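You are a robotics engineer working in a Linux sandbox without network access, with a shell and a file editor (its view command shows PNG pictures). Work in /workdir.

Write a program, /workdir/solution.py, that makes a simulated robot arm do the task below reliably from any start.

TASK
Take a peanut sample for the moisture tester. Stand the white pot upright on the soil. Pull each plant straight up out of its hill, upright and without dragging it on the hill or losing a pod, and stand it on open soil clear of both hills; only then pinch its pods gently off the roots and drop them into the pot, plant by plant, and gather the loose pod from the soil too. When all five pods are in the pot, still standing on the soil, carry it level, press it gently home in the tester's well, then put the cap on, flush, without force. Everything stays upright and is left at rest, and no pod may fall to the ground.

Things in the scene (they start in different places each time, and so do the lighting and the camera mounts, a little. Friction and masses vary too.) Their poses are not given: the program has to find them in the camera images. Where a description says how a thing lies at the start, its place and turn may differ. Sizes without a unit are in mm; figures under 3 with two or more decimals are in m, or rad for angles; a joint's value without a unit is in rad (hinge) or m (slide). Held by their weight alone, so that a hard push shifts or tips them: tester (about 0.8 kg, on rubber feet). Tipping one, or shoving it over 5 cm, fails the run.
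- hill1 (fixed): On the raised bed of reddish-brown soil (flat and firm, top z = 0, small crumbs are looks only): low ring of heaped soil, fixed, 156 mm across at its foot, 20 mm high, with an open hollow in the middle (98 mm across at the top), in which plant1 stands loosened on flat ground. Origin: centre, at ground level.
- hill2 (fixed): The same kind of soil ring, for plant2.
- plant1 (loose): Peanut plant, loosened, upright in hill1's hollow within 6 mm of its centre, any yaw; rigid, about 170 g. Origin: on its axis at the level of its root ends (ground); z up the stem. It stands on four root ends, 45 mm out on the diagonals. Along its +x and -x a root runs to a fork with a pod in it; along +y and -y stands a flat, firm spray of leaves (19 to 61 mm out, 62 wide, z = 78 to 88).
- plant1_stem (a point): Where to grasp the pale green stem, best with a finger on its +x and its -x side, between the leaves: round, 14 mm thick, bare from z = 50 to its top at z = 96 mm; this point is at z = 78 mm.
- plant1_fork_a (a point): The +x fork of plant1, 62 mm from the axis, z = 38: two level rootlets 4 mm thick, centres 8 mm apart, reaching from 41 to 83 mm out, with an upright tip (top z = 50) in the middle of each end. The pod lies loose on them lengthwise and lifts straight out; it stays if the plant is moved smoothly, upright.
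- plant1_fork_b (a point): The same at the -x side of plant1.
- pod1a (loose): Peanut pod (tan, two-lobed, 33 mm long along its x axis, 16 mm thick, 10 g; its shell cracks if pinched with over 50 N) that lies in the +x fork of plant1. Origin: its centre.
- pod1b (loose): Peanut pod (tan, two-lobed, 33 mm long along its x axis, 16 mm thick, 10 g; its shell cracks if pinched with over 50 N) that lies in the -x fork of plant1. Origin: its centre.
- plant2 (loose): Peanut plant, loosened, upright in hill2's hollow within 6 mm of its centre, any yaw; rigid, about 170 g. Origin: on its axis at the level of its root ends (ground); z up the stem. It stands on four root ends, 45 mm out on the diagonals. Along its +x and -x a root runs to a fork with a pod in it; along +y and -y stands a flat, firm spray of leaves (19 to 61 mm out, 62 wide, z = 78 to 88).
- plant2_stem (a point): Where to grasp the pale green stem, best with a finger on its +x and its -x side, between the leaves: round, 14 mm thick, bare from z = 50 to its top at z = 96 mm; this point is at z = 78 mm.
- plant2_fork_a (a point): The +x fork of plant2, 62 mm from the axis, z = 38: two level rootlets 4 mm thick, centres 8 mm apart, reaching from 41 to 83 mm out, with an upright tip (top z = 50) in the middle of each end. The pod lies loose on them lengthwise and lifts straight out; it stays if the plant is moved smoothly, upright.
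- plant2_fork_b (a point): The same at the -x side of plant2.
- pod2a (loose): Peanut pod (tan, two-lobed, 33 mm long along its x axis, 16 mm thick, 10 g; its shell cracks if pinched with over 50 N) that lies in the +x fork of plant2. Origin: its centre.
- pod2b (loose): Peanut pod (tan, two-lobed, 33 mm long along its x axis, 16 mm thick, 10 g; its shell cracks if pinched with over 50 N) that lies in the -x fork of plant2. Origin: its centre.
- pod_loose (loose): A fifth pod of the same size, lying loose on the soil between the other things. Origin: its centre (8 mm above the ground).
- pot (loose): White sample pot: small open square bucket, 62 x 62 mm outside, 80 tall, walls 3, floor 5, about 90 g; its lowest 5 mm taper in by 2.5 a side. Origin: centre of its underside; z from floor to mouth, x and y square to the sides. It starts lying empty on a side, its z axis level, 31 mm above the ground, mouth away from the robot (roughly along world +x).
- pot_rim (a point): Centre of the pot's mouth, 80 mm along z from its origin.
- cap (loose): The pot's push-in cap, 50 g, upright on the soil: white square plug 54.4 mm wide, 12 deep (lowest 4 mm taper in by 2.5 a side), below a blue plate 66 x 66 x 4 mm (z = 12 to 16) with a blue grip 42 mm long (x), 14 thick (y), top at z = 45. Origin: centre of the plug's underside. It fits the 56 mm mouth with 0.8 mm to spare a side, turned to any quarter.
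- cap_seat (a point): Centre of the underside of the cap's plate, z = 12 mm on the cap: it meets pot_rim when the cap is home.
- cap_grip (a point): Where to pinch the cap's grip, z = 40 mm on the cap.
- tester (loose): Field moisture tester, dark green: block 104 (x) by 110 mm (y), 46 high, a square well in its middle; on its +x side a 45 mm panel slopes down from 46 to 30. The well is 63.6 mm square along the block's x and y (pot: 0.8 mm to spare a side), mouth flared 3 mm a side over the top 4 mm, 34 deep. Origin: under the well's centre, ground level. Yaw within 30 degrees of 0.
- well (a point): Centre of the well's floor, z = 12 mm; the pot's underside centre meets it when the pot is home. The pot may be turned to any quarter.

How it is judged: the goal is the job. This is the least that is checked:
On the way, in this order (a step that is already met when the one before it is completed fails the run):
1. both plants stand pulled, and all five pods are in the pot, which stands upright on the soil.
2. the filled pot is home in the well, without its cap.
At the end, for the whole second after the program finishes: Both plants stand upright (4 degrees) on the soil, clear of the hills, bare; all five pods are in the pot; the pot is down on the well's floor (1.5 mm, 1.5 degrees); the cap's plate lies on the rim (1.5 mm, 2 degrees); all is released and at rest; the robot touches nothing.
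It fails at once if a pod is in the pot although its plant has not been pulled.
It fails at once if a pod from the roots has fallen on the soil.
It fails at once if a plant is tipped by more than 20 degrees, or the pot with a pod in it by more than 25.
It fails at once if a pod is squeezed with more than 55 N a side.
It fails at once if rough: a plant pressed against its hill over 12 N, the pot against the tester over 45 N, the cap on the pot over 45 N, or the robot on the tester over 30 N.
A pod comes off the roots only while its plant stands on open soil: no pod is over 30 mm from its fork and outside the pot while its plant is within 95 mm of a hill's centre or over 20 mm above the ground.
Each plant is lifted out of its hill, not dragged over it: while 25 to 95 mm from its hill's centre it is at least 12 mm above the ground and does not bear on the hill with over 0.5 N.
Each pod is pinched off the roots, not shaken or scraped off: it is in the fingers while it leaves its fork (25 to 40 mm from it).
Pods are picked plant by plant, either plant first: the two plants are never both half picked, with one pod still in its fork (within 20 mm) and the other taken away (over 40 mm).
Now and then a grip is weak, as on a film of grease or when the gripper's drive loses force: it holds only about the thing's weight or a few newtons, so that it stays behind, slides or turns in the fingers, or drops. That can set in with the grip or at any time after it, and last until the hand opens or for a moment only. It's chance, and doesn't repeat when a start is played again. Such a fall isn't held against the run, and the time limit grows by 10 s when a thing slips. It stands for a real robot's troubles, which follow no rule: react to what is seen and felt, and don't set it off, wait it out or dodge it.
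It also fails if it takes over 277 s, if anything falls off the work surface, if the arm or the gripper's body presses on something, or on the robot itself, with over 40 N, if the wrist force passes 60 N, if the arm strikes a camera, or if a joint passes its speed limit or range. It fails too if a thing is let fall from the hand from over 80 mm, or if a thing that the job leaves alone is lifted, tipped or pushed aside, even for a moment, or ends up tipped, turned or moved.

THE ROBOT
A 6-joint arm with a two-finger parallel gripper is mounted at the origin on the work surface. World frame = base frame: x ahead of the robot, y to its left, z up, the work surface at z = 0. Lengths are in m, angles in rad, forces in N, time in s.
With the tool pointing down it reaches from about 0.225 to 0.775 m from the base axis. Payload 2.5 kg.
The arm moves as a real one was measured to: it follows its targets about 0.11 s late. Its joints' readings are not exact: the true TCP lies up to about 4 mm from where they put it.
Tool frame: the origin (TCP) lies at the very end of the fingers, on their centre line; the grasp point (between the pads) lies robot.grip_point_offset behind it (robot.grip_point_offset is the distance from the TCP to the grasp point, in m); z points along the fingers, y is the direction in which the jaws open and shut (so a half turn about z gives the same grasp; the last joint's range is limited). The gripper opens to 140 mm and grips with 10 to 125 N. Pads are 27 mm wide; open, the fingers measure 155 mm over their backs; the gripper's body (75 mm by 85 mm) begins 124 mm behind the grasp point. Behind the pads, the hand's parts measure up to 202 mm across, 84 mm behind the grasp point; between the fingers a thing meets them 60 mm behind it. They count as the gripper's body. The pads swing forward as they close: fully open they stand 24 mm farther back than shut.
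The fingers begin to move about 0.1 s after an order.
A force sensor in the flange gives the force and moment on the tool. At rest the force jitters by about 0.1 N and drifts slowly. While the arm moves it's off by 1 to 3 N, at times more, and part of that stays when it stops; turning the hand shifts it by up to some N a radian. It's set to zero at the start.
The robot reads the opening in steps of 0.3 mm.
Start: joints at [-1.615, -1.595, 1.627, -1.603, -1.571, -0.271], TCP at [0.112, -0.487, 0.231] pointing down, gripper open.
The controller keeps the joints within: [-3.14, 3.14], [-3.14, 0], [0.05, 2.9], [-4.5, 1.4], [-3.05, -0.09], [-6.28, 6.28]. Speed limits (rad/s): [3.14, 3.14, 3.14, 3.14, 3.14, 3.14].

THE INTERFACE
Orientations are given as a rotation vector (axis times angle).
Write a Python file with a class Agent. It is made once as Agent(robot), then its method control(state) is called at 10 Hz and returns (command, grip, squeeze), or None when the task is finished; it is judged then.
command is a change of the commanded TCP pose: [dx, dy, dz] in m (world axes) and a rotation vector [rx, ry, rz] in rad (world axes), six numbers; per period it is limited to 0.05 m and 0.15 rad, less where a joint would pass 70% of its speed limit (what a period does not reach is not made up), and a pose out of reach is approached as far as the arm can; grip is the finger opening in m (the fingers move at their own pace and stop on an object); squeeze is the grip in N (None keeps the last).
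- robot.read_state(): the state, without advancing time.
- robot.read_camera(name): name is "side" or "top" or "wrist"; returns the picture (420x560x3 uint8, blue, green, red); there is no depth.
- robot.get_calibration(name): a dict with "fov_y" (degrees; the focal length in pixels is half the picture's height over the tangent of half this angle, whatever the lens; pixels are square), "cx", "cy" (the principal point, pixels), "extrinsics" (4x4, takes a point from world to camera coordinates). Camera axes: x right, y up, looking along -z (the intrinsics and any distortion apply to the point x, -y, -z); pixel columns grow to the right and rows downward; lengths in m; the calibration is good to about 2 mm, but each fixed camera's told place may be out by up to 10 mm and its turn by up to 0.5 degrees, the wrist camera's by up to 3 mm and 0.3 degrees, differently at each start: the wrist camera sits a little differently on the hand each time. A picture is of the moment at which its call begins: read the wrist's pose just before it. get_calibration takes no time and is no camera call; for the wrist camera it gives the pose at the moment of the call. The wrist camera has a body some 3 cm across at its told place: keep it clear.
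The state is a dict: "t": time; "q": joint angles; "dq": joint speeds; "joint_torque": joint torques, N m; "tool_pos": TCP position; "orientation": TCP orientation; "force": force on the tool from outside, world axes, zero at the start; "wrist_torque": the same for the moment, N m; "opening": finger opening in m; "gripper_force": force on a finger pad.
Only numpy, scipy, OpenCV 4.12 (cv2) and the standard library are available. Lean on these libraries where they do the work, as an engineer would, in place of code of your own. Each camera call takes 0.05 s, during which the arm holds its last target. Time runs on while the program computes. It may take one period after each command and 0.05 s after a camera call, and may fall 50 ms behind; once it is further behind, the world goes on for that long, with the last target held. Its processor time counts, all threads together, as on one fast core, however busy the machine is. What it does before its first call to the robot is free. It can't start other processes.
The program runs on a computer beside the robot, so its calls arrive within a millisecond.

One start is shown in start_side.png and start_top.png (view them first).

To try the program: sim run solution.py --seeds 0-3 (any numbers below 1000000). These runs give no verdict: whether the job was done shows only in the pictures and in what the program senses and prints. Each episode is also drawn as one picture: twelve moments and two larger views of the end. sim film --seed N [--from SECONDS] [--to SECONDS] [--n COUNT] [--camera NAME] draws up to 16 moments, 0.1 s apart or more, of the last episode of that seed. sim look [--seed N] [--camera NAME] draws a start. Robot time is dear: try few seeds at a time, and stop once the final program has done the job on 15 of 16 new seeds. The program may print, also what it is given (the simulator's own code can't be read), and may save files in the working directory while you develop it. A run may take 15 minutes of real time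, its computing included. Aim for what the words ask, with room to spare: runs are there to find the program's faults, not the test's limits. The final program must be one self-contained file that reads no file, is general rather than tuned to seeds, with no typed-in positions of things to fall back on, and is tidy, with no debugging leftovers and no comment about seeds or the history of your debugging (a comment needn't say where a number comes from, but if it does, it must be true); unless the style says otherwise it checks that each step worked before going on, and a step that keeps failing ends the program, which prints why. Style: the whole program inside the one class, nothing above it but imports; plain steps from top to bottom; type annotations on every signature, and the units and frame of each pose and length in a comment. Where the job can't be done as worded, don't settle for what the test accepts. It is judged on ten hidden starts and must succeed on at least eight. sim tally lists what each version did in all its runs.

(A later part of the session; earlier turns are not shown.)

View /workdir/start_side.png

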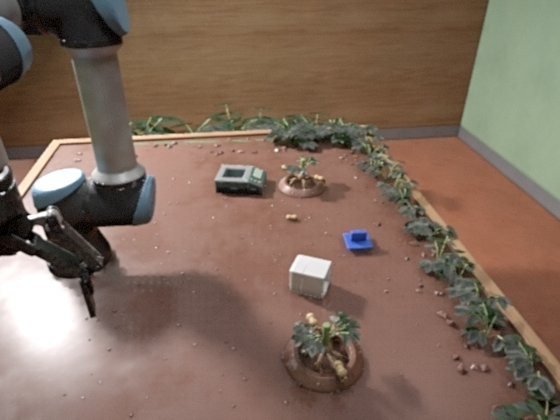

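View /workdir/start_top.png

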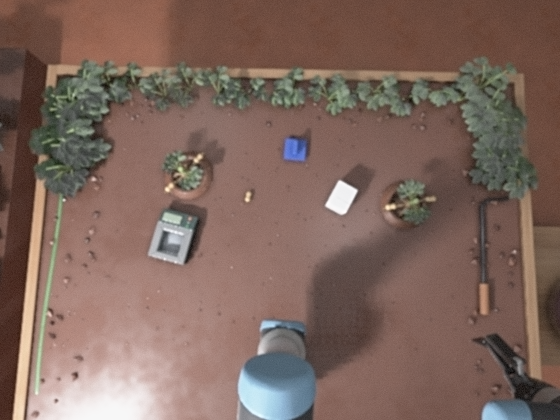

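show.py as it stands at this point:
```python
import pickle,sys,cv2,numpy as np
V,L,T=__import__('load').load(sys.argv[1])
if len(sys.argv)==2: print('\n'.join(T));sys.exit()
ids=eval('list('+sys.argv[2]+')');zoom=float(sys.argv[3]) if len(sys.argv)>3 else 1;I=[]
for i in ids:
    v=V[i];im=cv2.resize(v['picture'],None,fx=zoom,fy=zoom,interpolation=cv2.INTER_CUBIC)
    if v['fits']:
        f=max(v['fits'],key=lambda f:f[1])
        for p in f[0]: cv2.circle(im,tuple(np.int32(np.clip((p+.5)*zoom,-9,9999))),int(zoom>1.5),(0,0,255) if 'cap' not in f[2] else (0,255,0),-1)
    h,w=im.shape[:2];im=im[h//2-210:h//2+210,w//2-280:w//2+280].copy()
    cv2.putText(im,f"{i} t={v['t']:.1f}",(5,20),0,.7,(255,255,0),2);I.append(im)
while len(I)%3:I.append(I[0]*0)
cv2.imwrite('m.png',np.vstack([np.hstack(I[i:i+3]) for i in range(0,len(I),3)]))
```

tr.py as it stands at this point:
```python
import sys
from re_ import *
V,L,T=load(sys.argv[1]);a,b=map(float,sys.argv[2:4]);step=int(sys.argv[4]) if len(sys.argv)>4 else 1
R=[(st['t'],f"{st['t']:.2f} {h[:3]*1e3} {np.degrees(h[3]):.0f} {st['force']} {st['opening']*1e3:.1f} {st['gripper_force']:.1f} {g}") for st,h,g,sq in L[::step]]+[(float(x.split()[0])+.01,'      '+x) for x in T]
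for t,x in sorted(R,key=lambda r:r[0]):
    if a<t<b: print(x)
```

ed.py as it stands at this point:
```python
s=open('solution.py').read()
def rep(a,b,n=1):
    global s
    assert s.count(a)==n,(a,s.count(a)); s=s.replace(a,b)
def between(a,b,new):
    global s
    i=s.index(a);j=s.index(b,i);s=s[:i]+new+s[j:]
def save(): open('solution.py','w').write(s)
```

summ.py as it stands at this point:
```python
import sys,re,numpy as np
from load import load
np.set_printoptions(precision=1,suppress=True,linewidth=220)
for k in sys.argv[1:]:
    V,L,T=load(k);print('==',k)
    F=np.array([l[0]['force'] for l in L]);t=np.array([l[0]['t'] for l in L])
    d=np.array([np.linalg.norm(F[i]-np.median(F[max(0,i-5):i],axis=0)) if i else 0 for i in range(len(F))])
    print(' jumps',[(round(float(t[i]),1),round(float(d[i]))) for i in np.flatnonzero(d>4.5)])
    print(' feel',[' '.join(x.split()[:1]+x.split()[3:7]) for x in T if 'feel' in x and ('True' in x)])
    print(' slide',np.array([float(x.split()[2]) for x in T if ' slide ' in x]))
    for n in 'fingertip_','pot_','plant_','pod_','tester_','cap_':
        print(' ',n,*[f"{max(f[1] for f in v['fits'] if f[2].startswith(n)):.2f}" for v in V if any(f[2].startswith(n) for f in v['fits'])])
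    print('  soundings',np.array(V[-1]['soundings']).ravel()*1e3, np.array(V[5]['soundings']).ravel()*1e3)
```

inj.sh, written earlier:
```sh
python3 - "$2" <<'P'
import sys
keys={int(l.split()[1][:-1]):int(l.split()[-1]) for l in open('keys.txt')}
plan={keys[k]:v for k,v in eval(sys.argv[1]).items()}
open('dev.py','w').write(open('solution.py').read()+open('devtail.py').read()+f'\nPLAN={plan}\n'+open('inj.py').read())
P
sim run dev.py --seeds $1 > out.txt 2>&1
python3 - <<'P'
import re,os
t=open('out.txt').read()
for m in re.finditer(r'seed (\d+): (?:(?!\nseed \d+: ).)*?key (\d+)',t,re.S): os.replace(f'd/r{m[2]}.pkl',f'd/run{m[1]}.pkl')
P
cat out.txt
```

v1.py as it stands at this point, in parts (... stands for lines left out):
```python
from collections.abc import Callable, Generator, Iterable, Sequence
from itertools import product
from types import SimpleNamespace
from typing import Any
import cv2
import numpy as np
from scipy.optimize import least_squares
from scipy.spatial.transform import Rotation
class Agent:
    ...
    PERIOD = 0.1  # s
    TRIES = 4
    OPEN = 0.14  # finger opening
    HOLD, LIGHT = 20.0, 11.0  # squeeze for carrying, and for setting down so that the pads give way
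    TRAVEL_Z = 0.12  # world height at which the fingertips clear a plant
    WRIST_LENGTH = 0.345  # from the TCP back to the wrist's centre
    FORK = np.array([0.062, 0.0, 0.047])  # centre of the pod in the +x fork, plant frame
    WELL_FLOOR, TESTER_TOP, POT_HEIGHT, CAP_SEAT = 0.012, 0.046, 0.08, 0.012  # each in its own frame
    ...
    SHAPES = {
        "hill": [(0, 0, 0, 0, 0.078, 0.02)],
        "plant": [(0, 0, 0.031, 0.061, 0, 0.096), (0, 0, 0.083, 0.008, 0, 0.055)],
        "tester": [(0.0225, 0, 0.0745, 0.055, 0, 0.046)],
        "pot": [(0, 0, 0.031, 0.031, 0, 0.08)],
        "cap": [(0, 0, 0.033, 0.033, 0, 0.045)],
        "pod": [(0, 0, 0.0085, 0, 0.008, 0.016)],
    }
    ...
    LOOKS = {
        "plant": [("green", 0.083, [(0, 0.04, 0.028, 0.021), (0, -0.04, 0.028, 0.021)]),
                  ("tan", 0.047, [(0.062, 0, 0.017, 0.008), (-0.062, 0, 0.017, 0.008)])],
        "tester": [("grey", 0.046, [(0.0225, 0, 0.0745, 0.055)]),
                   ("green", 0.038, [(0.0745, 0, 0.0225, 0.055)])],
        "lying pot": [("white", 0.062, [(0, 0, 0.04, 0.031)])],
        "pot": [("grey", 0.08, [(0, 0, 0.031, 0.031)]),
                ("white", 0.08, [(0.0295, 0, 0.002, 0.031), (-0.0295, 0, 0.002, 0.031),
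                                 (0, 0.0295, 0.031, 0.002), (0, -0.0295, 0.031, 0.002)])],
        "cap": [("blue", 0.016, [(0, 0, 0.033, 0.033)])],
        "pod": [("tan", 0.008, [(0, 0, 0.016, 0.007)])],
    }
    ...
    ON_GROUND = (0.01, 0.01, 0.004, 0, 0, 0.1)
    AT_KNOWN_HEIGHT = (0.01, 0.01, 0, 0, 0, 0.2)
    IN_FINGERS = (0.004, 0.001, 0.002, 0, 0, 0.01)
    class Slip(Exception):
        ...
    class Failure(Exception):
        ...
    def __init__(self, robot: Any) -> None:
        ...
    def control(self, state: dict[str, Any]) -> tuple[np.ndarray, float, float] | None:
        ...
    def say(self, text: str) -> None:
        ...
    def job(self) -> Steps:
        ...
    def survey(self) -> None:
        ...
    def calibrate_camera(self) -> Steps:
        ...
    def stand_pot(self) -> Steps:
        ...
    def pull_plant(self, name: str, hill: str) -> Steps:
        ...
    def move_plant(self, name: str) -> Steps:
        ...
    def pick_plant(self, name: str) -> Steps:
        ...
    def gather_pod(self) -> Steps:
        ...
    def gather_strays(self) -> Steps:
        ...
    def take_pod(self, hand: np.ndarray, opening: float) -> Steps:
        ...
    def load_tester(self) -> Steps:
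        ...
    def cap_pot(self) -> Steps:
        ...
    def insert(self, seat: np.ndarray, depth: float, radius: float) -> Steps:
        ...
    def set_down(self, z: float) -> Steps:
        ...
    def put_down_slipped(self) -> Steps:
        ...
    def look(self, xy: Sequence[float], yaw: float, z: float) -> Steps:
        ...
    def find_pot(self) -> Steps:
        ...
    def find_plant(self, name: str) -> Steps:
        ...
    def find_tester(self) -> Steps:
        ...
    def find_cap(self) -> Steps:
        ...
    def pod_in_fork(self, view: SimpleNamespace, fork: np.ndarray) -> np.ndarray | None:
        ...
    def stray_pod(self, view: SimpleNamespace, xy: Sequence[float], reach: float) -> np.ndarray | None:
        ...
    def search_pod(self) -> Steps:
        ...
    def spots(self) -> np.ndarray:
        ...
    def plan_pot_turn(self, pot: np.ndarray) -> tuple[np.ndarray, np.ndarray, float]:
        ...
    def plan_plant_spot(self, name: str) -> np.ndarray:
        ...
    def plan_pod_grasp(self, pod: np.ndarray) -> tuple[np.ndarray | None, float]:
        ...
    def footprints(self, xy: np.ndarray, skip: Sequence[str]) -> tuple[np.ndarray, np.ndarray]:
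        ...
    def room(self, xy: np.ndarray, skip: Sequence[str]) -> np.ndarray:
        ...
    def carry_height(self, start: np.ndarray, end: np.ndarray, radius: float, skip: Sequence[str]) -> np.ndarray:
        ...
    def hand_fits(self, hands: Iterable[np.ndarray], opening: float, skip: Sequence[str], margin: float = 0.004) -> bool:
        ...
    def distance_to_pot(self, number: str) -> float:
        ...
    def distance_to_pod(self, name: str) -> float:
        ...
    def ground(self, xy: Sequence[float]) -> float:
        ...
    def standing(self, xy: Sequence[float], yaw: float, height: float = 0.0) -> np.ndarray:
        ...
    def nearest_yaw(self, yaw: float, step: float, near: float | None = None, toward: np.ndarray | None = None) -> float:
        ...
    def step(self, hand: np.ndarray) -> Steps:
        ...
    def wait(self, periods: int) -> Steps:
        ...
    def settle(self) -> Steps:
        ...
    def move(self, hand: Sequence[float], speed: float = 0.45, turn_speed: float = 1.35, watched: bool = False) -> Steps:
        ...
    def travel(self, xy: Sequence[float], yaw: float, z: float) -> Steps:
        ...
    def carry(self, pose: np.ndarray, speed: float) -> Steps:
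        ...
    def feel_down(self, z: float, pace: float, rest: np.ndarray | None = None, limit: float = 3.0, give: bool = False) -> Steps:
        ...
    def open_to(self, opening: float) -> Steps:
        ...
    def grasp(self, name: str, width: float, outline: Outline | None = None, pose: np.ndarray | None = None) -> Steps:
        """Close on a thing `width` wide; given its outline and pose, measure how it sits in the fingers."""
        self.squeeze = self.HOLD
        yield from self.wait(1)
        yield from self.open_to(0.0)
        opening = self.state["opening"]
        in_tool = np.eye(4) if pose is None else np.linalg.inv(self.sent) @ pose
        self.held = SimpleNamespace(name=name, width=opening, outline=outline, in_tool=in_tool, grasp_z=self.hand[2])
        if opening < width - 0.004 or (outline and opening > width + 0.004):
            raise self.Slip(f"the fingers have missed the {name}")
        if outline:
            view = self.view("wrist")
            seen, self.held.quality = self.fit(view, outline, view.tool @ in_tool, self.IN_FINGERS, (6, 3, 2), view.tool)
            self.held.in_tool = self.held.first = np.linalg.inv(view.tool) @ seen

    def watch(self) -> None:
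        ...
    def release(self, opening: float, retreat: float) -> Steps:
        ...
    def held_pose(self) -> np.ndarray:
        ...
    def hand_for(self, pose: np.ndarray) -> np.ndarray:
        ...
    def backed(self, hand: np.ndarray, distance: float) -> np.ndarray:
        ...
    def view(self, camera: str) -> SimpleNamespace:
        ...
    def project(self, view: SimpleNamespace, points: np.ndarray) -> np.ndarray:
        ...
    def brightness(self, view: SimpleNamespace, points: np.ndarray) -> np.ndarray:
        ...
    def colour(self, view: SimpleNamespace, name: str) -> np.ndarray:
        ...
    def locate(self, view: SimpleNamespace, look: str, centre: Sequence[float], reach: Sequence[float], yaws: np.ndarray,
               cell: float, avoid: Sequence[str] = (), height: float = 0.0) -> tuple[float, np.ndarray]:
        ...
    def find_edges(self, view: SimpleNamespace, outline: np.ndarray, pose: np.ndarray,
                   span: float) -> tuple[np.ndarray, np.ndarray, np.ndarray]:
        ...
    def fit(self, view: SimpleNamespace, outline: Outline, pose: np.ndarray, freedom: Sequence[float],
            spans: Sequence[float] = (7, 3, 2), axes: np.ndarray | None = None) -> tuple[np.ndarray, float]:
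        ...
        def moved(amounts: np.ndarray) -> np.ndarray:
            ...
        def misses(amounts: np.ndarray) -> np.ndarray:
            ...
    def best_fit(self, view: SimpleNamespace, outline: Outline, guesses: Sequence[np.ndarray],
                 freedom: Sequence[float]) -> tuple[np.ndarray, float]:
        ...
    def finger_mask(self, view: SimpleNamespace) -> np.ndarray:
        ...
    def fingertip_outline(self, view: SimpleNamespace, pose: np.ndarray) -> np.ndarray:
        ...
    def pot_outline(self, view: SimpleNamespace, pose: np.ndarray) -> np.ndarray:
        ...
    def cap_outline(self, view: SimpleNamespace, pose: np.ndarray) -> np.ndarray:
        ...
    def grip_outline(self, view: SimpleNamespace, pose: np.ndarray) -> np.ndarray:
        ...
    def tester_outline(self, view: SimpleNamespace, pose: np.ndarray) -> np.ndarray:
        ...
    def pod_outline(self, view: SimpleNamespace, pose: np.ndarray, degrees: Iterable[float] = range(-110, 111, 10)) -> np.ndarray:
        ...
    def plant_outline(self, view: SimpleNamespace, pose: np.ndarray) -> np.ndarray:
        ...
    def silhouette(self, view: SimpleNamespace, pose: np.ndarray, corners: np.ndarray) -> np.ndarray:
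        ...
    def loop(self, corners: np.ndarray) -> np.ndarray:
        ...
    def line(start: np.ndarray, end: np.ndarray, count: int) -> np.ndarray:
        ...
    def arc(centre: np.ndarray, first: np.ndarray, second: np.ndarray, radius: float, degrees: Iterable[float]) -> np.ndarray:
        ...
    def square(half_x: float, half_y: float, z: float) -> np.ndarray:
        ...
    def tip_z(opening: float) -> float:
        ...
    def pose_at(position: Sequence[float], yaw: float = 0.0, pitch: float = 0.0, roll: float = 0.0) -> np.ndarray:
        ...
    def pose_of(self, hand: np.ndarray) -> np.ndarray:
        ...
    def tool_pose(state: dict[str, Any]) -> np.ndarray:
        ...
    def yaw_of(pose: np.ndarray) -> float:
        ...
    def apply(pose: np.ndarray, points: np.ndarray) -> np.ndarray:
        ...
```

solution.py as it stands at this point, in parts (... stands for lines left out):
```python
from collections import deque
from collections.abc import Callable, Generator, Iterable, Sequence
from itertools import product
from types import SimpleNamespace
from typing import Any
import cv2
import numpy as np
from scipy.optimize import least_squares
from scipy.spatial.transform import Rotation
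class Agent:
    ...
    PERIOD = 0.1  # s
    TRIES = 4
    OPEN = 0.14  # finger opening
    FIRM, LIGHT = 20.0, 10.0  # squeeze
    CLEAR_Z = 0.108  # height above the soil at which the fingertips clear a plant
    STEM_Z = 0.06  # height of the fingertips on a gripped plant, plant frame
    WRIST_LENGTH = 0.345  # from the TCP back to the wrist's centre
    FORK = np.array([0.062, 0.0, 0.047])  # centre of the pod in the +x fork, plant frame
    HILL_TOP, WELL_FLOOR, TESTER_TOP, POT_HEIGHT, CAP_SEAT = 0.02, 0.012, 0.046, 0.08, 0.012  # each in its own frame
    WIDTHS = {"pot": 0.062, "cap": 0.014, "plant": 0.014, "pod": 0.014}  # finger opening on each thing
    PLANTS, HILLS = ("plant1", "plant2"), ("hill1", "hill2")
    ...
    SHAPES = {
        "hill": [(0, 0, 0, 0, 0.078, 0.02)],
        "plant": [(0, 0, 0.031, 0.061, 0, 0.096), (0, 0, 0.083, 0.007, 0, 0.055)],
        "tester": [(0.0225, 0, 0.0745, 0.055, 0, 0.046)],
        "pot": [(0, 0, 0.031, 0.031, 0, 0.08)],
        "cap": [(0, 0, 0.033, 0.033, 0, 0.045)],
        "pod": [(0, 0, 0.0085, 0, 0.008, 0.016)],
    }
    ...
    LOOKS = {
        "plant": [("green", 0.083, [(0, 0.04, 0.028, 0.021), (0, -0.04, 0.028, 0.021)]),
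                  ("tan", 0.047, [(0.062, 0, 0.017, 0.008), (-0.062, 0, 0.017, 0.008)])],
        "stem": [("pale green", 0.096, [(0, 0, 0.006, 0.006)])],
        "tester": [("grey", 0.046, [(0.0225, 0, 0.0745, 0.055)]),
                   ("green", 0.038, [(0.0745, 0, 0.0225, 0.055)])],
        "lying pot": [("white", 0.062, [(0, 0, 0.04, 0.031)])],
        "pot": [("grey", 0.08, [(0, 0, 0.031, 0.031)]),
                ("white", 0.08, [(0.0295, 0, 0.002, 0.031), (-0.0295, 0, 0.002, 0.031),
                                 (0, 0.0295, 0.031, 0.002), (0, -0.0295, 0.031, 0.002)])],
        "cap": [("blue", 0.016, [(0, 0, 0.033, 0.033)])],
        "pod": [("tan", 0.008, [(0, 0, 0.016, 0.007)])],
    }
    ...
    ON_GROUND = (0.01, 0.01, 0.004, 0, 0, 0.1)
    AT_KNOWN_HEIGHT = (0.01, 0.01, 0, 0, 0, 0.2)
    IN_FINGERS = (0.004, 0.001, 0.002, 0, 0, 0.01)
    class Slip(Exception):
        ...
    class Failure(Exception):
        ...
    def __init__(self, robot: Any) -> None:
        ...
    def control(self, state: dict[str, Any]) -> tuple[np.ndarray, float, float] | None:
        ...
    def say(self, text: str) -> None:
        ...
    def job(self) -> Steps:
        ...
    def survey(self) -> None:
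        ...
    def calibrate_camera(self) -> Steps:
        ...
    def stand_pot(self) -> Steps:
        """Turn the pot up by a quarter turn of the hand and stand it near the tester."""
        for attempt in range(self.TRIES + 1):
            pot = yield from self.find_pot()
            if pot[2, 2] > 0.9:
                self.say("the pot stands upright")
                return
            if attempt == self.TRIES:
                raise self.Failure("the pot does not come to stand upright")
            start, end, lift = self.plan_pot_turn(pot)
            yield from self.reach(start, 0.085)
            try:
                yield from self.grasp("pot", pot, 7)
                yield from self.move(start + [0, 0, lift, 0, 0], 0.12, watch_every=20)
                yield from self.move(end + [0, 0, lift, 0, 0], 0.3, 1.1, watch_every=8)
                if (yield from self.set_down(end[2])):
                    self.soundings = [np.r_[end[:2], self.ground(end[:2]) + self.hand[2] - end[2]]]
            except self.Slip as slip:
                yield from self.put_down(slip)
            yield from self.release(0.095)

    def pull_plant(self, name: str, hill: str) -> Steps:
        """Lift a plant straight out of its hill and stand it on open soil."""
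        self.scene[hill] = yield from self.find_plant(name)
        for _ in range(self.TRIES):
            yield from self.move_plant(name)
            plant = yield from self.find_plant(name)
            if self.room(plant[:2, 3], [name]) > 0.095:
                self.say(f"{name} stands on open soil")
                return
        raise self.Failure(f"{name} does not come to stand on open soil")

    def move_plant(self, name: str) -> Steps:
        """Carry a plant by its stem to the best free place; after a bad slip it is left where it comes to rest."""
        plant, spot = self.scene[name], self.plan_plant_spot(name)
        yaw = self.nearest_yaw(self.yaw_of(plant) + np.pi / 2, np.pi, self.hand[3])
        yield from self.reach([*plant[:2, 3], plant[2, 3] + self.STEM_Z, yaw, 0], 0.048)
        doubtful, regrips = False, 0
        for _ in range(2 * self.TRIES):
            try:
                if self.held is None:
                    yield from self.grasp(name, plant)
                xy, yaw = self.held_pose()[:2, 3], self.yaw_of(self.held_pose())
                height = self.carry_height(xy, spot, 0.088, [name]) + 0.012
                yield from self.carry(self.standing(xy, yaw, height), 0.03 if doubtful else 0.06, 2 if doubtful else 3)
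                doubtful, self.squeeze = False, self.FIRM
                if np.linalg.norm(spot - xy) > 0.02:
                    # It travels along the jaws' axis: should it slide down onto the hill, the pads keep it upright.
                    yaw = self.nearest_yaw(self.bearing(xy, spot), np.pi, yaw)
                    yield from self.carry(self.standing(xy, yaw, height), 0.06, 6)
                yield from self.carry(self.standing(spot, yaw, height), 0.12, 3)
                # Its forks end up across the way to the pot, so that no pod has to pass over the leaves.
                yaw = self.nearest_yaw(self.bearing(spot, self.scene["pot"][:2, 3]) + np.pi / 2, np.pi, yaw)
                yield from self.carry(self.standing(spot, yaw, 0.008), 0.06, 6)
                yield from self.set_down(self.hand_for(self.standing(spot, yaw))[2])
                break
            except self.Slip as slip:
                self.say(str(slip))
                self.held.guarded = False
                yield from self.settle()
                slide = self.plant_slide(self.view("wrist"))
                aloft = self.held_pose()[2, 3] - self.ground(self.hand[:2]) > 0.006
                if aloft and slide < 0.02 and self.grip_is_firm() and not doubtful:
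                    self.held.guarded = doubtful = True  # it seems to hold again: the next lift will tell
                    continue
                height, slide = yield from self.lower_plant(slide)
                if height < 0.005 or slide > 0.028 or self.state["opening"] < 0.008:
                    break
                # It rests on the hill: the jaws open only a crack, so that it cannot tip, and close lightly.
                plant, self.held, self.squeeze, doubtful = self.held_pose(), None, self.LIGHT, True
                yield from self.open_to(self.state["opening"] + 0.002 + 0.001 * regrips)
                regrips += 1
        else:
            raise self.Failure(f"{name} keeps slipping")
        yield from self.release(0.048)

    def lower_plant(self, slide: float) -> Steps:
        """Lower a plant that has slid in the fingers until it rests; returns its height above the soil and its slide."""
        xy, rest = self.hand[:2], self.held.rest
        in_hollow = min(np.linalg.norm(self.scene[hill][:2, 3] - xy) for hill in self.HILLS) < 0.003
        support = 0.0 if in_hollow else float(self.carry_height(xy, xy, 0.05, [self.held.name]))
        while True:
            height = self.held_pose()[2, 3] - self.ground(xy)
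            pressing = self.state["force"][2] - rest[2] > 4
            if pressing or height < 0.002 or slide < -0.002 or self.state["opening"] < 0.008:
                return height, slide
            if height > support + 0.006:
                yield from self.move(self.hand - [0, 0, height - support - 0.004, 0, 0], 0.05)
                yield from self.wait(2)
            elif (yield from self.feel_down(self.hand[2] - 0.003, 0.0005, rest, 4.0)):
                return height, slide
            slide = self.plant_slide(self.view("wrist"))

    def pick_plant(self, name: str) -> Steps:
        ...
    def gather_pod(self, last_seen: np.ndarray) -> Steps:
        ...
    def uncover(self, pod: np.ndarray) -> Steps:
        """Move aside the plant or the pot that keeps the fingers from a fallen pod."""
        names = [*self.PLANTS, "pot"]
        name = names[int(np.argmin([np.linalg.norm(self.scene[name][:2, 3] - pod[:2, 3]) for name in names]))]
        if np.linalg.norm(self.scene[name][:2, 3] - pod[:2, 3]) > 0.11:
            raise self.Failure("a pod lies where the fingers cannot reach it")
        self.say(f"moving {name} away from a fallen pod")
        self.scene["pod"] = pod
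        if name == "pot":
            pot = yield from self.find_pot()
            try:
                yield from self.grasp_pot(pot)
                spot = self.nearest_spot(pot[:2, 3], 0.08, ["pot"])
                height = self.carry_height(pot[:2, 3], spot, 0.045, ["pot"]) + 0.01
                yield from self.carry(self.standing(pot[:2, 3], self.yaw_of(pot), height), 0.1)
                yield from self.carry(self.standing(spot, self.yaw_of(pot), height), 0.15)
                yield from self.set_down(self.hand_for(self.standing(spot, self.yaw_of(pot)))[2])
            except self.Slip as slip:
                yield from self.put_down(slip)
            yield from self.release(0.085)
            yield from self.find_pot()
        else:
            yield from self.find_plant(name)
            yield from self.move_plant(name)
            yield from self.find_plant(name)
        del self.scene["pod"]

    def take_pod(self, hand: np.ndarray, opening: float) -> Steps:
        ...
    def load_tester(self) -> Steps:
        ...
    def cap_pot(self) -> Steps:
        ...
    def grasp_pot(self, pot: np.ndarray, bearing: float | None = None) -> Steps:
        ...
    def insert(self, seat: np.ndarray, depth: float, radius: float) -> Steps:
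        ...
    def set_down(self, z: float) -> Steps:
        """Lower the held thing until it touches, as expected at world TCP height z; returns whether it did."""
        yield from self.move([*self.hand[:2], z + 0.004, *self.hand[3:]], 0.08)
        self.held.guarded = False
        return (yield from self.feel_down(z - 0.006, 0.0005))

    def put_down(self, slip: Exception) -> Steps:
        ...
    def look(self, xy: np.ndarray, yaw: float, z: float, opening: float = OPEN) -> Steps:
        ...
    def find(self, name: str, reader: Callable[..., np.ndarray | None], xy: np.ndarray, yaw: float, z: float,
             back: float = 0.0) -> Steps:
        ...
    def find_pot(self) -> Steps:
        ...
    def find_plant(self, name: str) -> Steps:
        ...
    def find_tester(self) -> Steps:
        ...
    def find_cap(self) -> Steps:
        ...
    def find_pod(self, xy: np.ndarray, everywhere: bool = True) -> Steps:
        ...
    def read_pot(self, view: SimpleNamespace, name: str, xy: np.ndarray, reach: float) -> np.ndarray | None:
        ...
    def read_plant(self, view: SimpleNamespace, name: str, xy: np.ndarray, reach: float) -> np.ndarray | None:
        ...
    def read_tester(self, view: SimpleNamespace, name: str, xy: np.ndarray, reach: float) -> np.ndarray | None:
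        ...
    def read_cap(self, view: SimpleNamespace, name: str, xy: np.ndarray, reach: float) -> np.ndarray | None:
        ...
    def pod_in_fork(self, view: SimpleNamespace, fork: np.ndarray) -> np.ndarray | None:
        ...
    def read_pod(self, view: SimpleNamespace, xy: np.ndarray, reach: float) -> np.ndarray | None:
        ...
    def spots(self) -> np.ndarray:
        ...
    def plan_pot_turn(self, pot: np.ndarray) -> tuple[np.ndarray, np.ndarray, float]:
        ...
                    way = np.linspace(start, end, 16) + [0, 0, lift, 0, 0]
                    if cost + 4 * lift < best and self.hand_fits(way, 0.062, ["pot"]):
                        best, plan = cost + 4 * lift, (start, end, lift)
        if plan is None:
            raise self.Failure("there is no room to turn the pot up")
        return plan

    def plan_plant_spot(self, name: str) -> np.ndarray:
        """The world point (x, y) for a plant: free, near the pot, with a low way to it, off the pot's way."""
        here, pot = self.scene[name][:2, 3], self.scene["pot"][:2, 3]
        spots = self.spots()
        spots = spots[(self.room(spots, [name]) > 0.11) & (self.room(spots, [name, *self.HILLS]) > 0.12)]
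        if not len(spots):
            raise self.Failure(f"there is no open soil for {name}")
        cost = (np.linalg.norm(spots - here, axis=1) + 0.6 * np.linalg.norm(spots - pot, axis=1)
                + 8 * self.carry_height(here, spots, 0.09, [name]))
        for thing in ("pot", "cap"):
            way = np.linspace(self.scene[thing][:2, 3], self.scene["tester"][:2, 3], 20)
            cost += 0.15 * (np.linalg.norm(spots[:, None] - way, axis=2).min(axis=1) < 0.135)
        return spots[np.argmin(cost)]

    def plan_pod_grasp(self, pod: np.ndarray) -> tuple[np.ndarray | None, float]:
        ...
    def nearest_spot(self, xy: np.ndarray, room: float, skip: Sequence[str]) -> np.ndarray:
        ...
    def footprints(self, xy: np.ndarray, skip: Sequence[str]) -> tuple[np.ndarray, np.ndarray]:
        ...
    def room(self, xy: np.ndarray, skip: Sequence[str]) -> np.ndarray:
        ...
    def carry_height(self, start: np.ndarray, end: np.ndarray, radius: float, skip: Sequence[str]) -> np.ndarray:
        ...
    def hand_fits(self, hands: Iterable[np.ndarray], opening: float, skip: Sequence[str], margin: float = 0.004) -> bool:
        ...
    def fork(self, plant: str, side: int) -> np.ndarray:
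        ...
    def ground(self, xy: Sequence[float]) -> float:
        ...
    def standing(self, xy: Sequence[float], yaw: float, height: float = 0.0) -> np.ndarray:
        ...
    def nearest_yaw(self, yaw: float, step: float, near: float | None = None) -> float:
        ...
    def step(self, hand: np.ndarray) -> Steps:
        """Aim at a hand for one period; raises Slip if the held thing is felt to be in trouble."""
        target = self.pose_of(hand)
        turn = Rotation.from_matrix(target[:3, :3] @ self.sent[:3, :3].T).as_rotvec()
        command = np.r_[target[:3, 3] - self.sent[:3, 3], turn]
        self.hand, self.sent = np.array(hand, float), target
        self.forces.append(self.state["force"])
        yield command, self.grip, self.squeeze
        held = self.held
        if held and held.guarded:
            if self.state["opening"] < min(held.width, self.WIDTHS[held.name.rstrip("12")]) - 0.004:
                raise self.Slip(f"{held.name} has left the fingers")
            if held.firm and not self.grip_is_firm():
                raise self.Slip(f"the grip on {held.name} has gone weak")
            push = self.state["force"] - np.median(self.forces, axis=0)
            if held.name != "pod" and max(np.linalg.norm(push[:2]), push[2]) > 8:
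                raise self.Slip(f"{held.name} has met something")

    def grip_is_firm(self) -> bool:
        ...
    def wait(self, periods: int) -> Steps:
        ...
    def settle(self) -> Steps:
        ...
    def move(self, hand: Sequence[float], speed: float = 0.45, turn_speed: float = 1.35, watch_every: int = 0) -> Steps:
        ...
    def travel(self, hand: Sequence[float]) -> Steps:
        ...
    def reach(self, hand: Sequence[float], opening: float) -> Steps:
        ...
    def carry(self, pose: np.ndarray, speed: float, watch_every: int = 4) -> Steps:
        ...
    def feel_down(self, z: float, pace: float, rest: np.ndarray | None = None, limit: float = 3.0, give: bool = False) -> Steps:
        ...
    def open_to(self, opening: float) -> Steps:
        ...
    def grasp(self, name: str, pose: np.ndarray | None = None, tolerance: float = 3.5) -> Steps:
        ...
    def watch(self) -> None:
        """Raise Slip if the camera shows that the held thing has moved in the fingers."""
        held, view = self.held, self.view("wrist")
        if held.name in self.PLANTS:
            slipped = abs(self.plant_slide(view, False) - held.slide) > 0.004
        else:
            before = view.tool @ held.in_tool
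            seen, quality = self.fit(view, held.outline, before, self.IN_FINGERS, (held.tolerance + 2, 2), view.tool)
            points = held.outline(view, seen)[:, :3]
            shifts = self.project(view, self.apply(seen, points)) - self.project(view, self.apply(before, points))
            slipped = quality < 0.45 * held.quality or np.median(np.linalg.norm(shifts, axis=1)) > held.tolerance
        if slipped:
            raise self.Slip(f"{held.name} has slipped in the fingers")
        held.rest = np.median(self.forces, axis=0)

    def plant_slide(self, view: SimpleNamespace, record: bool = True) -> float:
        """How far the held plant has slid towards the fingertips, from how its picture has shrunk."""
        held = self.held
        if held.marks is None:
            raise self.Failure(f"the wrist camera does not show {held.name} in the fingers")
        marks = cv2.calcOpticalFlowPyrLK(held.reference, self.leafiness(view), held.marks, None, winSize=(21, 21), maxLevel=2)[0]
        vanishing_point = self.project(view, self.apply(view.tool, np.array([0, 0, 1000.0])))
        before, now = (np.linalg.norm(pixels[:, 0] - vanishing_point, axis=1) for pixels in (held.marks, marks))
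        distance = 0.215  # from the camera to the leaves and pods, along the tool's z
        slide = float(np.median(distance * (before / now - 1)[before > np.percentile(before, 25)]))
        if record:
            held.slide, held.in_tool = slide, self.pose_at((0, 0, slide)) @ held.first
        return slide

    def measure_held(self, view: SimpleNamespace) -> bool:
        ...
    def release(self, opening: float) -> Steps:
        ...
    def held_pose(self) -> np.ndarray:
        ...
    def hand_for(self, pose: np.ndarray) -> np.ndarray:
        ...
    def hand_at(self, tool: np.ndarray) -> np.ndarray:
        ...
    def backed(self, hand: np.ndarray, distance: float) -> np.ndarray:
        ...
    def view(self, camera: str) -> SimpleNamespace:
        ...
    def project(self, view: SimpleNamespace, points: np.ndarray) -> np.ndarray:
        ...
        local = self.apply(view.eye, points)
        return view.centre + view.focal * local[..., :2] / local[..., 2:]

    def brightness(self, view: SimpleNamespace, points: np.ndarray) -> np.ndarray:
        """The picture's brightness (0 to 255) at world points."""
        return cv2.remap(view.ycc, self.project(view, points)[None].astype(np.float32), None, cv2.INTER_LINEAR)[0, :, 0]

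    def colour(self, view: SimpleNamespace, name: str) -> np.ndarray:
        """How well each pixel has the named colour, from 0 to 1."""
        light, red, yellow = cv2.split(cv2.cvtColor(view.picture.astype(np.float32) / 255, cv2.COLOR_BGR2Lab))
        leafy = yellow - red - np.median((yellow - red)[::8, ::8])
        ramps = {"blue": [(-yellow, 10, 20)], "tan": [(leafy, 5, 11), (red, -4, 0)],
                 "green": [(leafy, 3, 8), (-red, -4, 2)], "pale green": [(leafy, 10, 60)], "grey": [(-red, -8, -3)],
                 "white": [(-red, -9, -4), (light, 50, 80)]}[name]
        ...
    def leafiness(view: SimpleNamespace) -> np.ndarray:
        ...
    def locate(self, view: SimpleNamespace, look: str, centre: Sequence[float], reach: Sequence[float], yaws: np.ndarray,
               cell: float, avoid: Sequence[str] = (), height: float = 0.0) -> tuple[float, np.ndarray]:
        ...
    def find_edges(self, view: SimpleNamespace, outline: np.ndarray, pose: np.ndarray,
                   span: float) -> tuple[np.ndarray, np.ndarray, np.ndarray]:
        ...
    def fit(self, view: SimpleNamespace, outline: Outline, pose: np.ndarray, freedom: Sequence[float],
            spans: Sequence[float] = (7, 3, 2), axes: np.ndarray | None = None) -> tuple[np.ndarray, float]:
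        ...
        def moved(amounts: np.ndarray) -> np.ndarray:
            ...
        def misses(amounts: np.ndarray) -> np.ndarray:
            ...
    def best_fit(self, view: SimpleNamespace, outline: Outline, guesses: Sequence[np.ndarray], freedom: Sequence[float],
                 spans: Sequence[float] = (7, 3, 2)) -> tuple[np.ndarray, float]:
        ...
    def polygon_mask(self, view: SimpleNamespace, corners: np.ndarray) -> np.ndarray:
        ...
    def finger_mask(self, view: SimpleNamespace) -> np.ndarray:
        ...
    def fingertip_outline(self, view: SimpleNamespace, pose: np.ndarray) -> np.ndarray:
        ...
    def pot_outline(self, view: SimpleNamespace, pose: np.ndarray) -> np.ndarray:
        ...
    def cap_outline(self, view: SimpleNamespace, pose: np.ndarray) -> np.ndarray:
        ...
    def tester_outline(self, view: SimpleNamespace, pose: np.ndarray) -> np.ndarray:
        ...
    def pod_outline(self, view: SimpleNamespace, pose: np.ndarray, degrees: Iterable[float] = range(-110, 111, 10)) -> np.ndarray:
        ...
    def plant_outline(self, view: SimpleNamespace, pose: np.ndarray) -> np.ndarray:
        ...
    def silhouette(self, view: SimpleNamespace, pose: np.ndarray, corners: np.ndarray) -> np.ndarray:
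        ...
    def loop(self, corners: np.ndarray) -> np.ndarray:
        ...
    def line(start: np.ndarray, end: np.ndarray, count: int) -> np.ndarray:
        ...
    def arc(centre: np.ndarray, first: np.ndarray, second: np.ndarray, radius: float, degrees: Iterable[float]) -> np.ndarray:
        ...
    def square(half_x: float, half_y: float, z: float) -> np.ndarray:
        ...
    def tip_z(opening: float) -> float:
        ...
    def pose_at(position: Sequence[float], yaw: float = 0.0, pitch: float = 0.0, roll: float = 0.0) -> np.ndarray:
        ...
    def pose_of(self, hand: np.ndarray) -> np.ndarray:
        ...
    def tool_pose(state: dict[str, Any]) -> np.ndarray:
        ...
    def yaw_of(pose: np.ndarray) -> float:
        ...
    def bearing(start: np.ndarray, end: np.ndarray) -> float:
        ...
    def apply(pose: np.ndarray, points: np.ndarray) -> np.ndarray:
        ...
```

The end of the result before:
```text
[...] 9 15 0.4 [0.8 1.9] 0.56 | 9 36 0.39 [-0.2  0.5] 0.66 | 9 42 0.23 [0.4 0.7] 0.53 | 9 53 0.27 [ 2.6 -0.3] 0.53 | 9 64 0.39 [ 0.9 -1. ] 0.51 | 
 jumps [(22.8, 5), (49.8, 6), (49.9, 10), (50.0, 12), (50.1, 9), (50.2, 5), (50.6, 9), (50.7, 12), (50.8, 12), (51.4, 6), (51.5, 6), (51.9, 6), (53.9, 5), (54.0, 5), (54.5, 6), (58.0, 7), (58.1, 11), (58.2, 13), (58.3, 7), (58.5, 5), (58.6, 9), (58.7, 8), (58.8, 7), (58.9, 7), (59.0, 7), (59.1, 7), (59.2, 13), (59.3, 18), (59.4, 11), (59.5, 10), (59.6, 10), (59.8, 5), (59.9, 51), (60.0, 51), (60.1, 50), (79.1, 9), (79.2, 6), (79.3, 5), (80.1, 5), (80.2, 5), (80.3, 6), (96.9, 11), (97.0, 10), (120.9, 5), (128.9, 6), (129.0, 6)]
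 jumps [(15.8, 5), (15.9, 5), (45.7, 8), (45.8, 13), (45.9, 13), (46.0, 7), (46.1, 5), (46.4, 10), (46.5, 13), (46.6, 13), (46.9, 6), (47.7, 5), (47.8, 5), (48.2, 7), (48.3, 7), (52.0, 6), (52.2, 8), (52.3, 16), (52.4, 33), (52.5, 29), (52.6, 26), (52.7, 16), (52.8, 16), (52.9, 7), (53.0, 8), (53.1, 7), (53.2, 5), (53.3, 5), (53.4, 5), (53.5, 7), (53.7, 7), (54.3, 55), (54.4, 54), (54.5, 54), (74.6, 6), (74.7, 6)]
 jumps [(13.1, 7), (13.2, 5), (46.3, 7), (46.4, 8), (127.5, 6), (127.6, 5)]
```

```bash
cd /workdir; python3 show.py 7 '[41,46,48,50,51,53,55,57,58]' 1.3; python3 tr.py 7 48 55 2 | grep -v view
```

View /workdir/m.png

```text
        48.1    slide 0.4 z 83.0
48.21 [ 482.6 -269.9   85.8] 20 [-3.2  1.1 -2.8] 12.9 19.3 0.0
48.41 [ 482.6 -269.9   89.1] 20 [-2.5  0.7 -2.3] 12.9 19.2 0.0
        48.4    slide 0.9 z 89.1
48.66 [ 480.2 -263.3   89.1] 20 [-2.   0.7 -2.7] 12.9 19.2 0.0
        48.8    slide 0.9 z 89.1
48.91 [ 474.2 -246.6   89.1] 20 [-2.3 -1.2 -2.1] 12.9 19.3 0.0
49.11 [ 466.3 -225.    89.1] 20 [-3.1 -0.4 -2.6] 12.9 19.2 0.0
        49.1    slide 1.0 z 89.1
49.36 [ 458.5 -203.3   89.1] 20 [-1.6 -0.  -1.5] 12.9 19.3 0.0
        49.5    slide 1.0 z 89.1
49.61 [ 452.4 -186.7   89.1] 20 [-3.3  0.  -1.8] 12.9 19.3 0.0
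49.81 [ 450.  -180.    89.1] 20 [-1.8 -0.1 -1.8] 12.9 19.3 0.0
        49.8    slide 1.1 z 89.1
50.06 [ 450.  -180.    88.5] 22 [-3.1 -0.4 -2.3] 12.9 19.3 0.0
50.26 [ 450.  -180.    86.7] 29 [-2.2  0.7 -1.3] 12.9 19.3 0.0
        50.4    slide 0.7 z 85.5
50.51 [ 450.  -180.    84.2] 38 [-3.2  1.  -1.1] 12.9 19.3 0.0
50.71 [ 450. -180.   81.] 49 [-3.6  0.8 -1.1] 12.9 19.3 0.0
50.91 [ 450.  -180.    77.6] 62 [-3.8 -1.4 -0.9] 12.9 19.3 0.0
        50.9    slide 0.4 z 77.6
51.16 [ 450.  -180.    74.2] 74 [-3.8 -1.7 -1.5] 12.9 19.3 0.0
51.36 [ 450.  -180.    71.1] 85 [-2.7 -1.1 -2.4] 12.9 19.3 0.0
        51.5    slide -0.6 z 69.7
51.61 [ 450.  -180.    68.5] 95 [-3.5 -1.2 -1.1] 12.9 19.3 0.0
51.81 [ 450.  -180.    66.8] 101 [-3.3 -2.2 -1.8] 12.9 19.3 0.0
52.01 [ 450.  -180.    66.1] 103 [-3.4 -1.6  3.9] 12.9 19.4 0.0
        52.0    slide -0.1 z 66.1
52.26 [ 450.  -180.    63.2] 103 [-1.4  0.8 16.3] 12.9 20.7 0.0
        52.3 ## plant1 has met something; lowering it to grip it anew
52.46 [ 450.  -180.    63.2] 103 [-8.5  4.2 34.1] 12.9 22.3 0.0
52.66 [ 450.  -180.    63.2] 103 [-8.6  4.7 50.1] 12.9 23.7 0.0
52.86 [ 450.  -180.    63.2] 103 [-4.7  2.6 47.1] 12.9 23.8 0.0
53.06 [ 450.  -180.    63.2] 103 [-2.3  1.2 51.2] 12.9 24.2 0.0
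53.26 [ 450.  -180.    63.2] 103 [ 0.8 -0.8 53.8] 12.9 24.4 0.0
        53.4    slide -0.0 z 63.2
53.51 [ 450.  -180.    62.7] 103 [ 3.8 -2.  49.6] 12.9 24.1 0.0
53.71 [ 450.  -180.    61.7] 103 [ 3.6 -1.9 46.4] 12.9 24.4 0.0
53.91 [ 450.  -180.    60.7] 103 [ 2.6 -0.2 52.8] 12.9 25.1 0.0
        54.0    feel to 60.2 at 60.2 False maxF [2.2 1.  7. ]
        54.0    slide -3.5 z 60.2
54.16 [ 450.  -180.    60.2] 103 [ 1.9 -0.3 53.2] 12.9 25.7 0.04
54.36 [ 450.  -180.    60.2] 103 [-3.  -2.3 -0.4] 40.0 0.0 0.04
54.56 [ 450.  -180.    76.3] 103 [-3.6 -1.8 -0.4] 40.0 0.0 0.04
54.76 [ 450.  -180.   101.3] 103 [-3.  -2.7 -0. ] 40.0 0.0 0.04
54.96 [ 450. -180.  111.] 103 [-4.  -2.2 -0.5] 40.0 0.0 0.14
```

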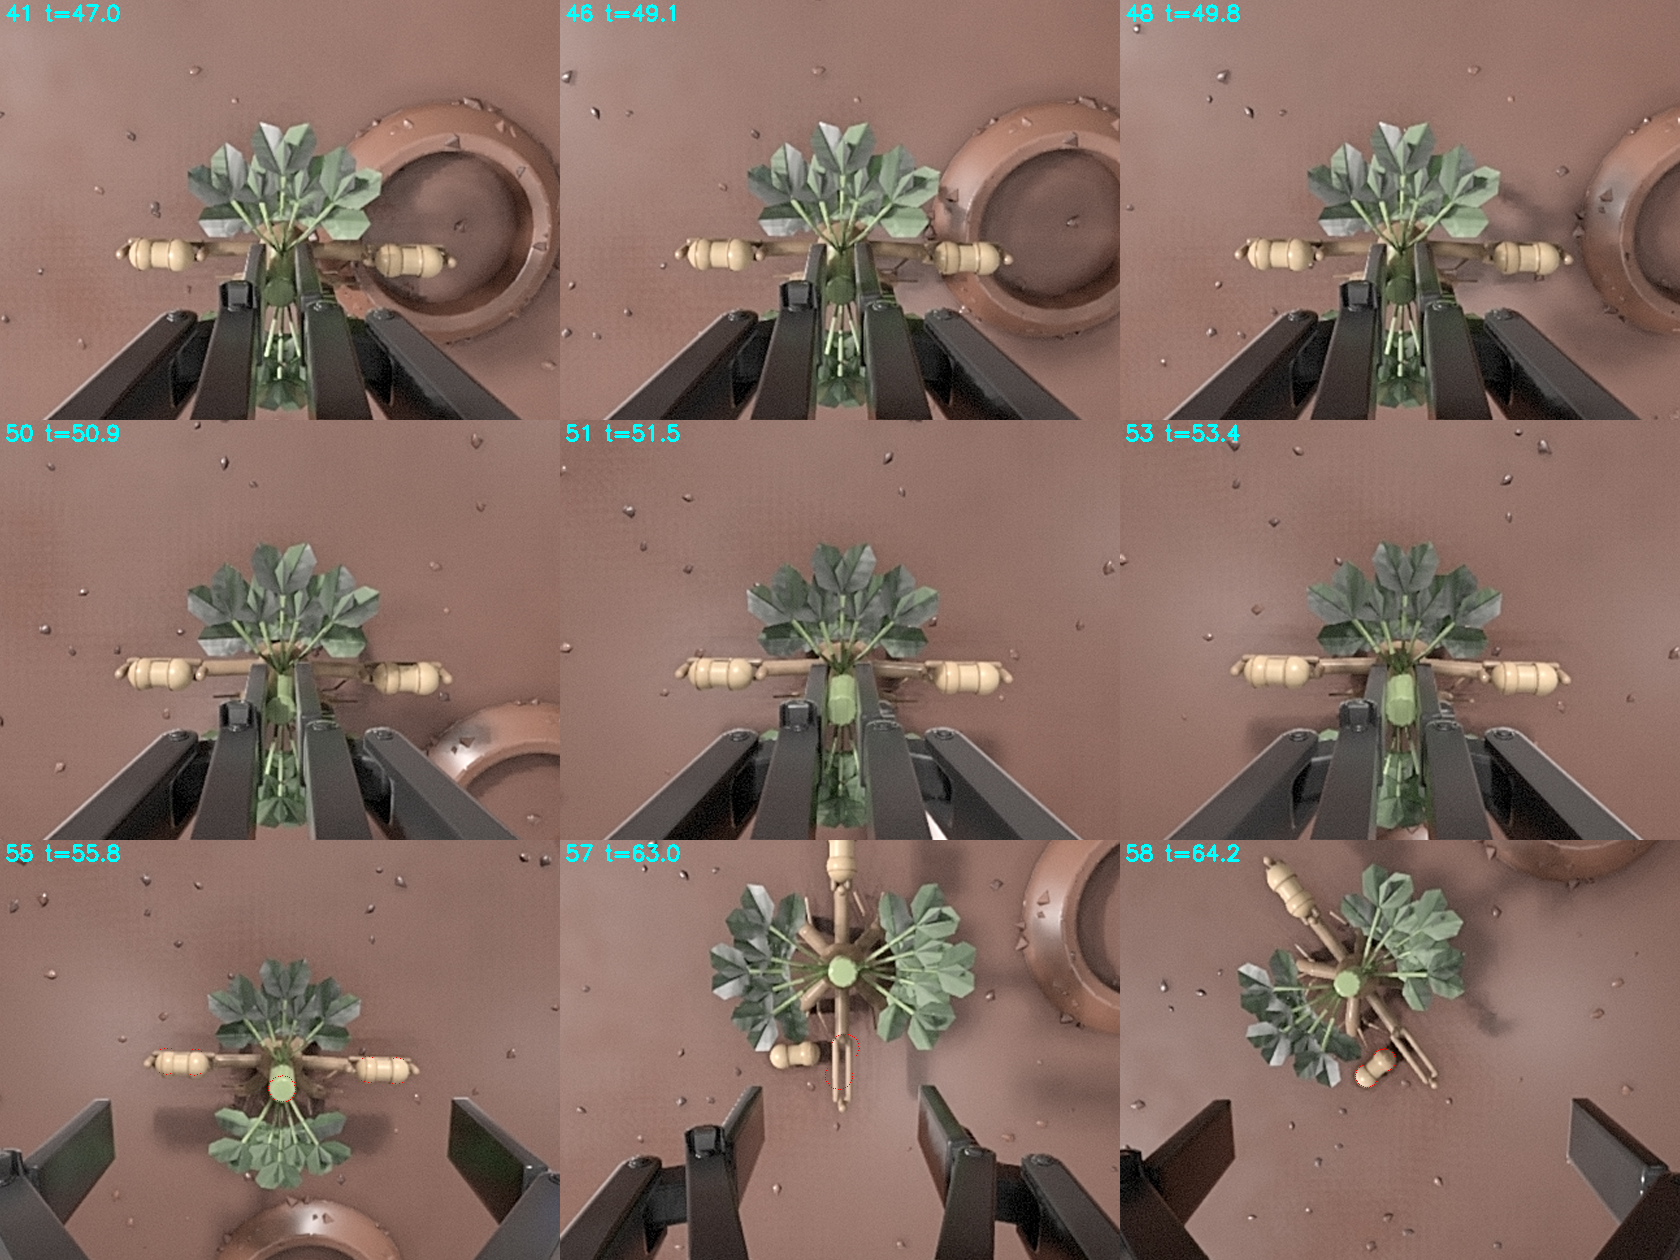

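```bash
cd /workdir; python3 - <<'E'
from ed import *
between("    def move_plant(","                if np.linalg.norm(spot - xy)",'''    def move_plant(self, name: str, highest: float = 0.12) -> Steps:
        """Carry a plant by its stem to the best free place, at most `highest` above the soil.

        After a bad slip it is left where it comes to rest.
        """
        plant, spot = self.scene[name], self.plan_plant_spot(name, highest)
        yaw = self.nearest_yaw(self.yaw_of(plant) + np.pi / 2, np.pi, self.hand[3])
        yield from self.reach([*plant[:2, 3], plant[2, 3] + self.STEM_Z, yaw, 0], 0.048)
        doubtful, regrips = False, 0
        for _ in range(2 * self.TRIES):
            try:
                if self.held is None:
                    yield from self.grasp(name, plant)
                xy, yaw = self.held_pose()[:2, 3], self.yaw_of(self.held_pose())
                height = min(self.carry_height(xy, spot, 0.088, [name]) + 0.012, highest)
                yield from self.carry(self.standing(xy, yaw, height), 0.03 if doubtful else 0.06, 2 if doubtful else 3)
                doubtful, self.squeeze = False, self.FIRM
''')
between("            except self.Slip as slip:\n                self.say(str(slip))\n                self.held.guarded = False","    def lower_plant",'''            except self.Slip as slip:
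                self.say(str(slip))
                held, self.held.guarded = self.held, False
                yield from self.settle()
                slide = self.plant_slide()
                aloft = self.held_pose()[2, 3] - self.ground(self.hand[:2]) > 0.006
                if doubtful or not aloft or slide > 0.02 or not self.grip_is_firm():
                    height, slide = yield from self.lower_plant(slide)
                    if height < 0.005 or slide > 0.028 or self.state["opening"] < 0.008:
                        break
                    # It rests on the hill: the jaws open only a crack, so that it cannot tip, and close lightly.
                    regrips += 1
                    self.squeeze = held.squeeze = self.LIGHT
                    yield from self.open_to(self.state["opening"] + 0.001 + 0.001 * regrips)
                    yield from self.open_to(0.0)
                    slide = self.plant_slide()
                held.slide, held.guarded, doubtful = slide, True, True  # the next lift will tell whether it holds
        else:
            raise self.Failure(f"{name} keeps slipping")
        yield from self.release(0.048)

''')
rep('slide = self.plant_slide(self.view("wrist"))','slide = self.plant_slide()')
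rep('''        held, view = self.held, self.view("wrist")
        if held.name in self.PLANTS:
            slipped = abs(self.plant_slide(view, False) - held.slide) > 0.004
        else:
''','''        held = self.held
        if held.name in self.PLANTS:
            slipped = abs(self.plant_slide() - held.slide) > 0.004
        else:
            view = self.view("wrist")
''')
rep('''    def plant_slide(self, view: SimpleNamespace, record: bool = True) -> float:
        """How far the held plant has slid towards the fingertips, from how its picture has shrunk."""
        held = self.held
''','''    def plant_slide(self) -> float:
        """Measure how far the held plant has slid towards the fingertips, from how its picture has shrunk."""
        held, view = self.held, self.view("wrist")
''')
rep('''        if record:
            held.slide, held.in_tool = slide, self''','''        held.in_tool = self''')
rep('''                raise self.Slip(f"{held.name} has met something")''','''                held.guarded = False
                yield from self.step(np.r_[self.state["tool_pos"] + 0.002 * push / np.linalg.norm(push), self.hand[3:]])
                raise self.Slip(f"{held.name} has met something")''')
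rep('''            yield from self.move_plant(name)
            yield from self.find_plant(name)
        del''','''            yield from self.move_plant(name, 0.017)  # with a pod off its roots, a plant stays close to the soil
            yield from self.find_plant(name)
        del''')
rep('''name: str) -> np.ndarray:
        """The world point (x, y) for a plant: free, near the pot, with a low way to it, off the pot's way."""''','''name: str, highest: float) -> np.ndarray:
        """The world point (x, y) for a plant: free, near the pot, off the pot's way, past nothing over `highest`."""''')
rep('''        if not len(spots):
''','''        spots = spots[self.carry_height(here, spots, 0.09, [name]) < highest]
        if not len(spots):
''')
save()
E
time sh inj.sh 10-13 "{10:['nopick','noload',('plant',1,'d>.015',99,0),('plant',2,'d>.07',99,0)],11:['nopick','noload',('plant',1,'d>.01',99,1),('plant',2,'d>.055',99,1)],12:['nopick','nopull',('pot',2,'dt<.06',99,0),('cap',1,'dt<.06',.3,0),('cap',2,'dt<.02',.3,0)],13:['nopick','nopull',('pot',1,'dp>1.1',99,1),('pot',3,'dt<.02',99,1),('cap',1,'d>.04',.3,0),('cap',2,'up>.07',.3,0)]}"; python3 summ.py 10 11 12 13 | grep -E "==|jumps"
```

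```text
seed 10: ran (55.88 s, 1.57 s of it while the program computed)
  peaks (forces smoothed over 0.04 s; joint_speed as a share of its limit): {'wrist_N': 8.92, 'joint_speed': 0.4}
  printed:
    key 12024009
      15.4 s  the pot stands upright
      20.2 s  plant2 has slipped in the fingers
      27.0 s  INJECT ('plant', 2, 'd>.07', 99, 0)
      27.2 s  the grip on plant2 has gone weak
      32.5 s  plant2 has slipped in the fingers
      35.4 s  plant2 stands on open soil
      54.3 s  plant1 stands on open soil
      54.3 s  stopped: end of test
    views 78 cam 81 real 320
seed 11: stopped at 32.53 s: the force at the wrist passed 60 N (32.53 s, 1.09 s of it while the program computed)
  peaks (forces smoothed over 0.04 s; joint_speed as a share of its limit): {'wrist_N': 62.67, 'joint_speed': 0.36}
  printed:
    key 11863761
      17.7 s  the pot stands upright
      25.2 s  INJECT ('plant', 1, 'd>.01', 99, 1)
      25.6 s  plant2 has slipped in the fingers
      26.6 s  plant2 has slipped in the fingers
      29.7 s  plant2 has left the fingers
seed 12: ran (40.52 s, 0.97 s of it while the program computed)
  peaks (forces smoothed over 0.04 s; joint_speed as a share of its limit): {'wrist_N': 7.8, 'joint_speed': 0.41}
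  printed:
    key 11685075
      17.4 s  the pot stands upright
      24.0 s  INJECT ('pot', 2, 'dt<.06', 99, 0)
      25.4 s  pot has turned in the fingers; putting it down to start again
      39.0 s  stopped: the wrist camera does not show pot as it should be
    views 27 cam 22 real 150
seed 13: ran (55.0 s, 0.75 s of it while the program computed)
  peaks (forces smoothed over 0.04 s; joint_speed as a share of its limit): {'wrist_N': 11.17, 'joint_speed': 0.42}
  printed:
    key 11898583
       8.8 s  INJECT ('pot', 1, 'dp>1.1', 99, 1)
       9.1 s  pot has slipped in the fingers; putting it down to start again
      14.7 s  the pot stands upright
      30.3 s  the pot is home in the well
      35.8 s  INJECT ('cap', 1, 'd>.04', 0.3, 0)
      36.0 s  the grip on cap has gone weak; putting it down to start again
      42.0 s  INJECT ('cap', 2, 'up>.07', 0.3, 0)
      42.2 s  the grip on cap has gone weak; putting it down to start again
      53.6 s  the cap is on
      53.6 s  done: five pods in the capped pot, home in the tester
    views 41 cam 31 real 224
seed 10 drawn, picture: /workdir/pics/film_62_10.png
seed 11 drawn, picture: /workdir/pics/film_62_11.png
seed 12 drawn, picture: /workdir/pics/film_62_12.png
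seed 13 drawn, picture: /workdir/pics/film_62_13.png
4 run
== 10
 jumps [(21.1, 8), (21.3, 11), (52.8, 8), (52.9, 7)]
== 11
 jumps [(14.3, 6), (14.4, 6), (29.0, 7), (29.1, 6), (29.5, 12), (29.7, 9), (29.8, 6), (30.0, 8), (30.1, 8), (30.2, 8), (32.5, 58)]
== 12
 jumps [(13.7, 8), (13.8, 7)]
== 13
 jumps [(20.8, 7), (28.7, 9), (28.8, 6), (36.8, 9), (36.9, 5), (37.0, 5), (37.0, 5), (37.1, 5), (52.2, 10), (52.4, 7)]

real	5m35.308s
user	0m0.205s
sys	0m0.083s
```

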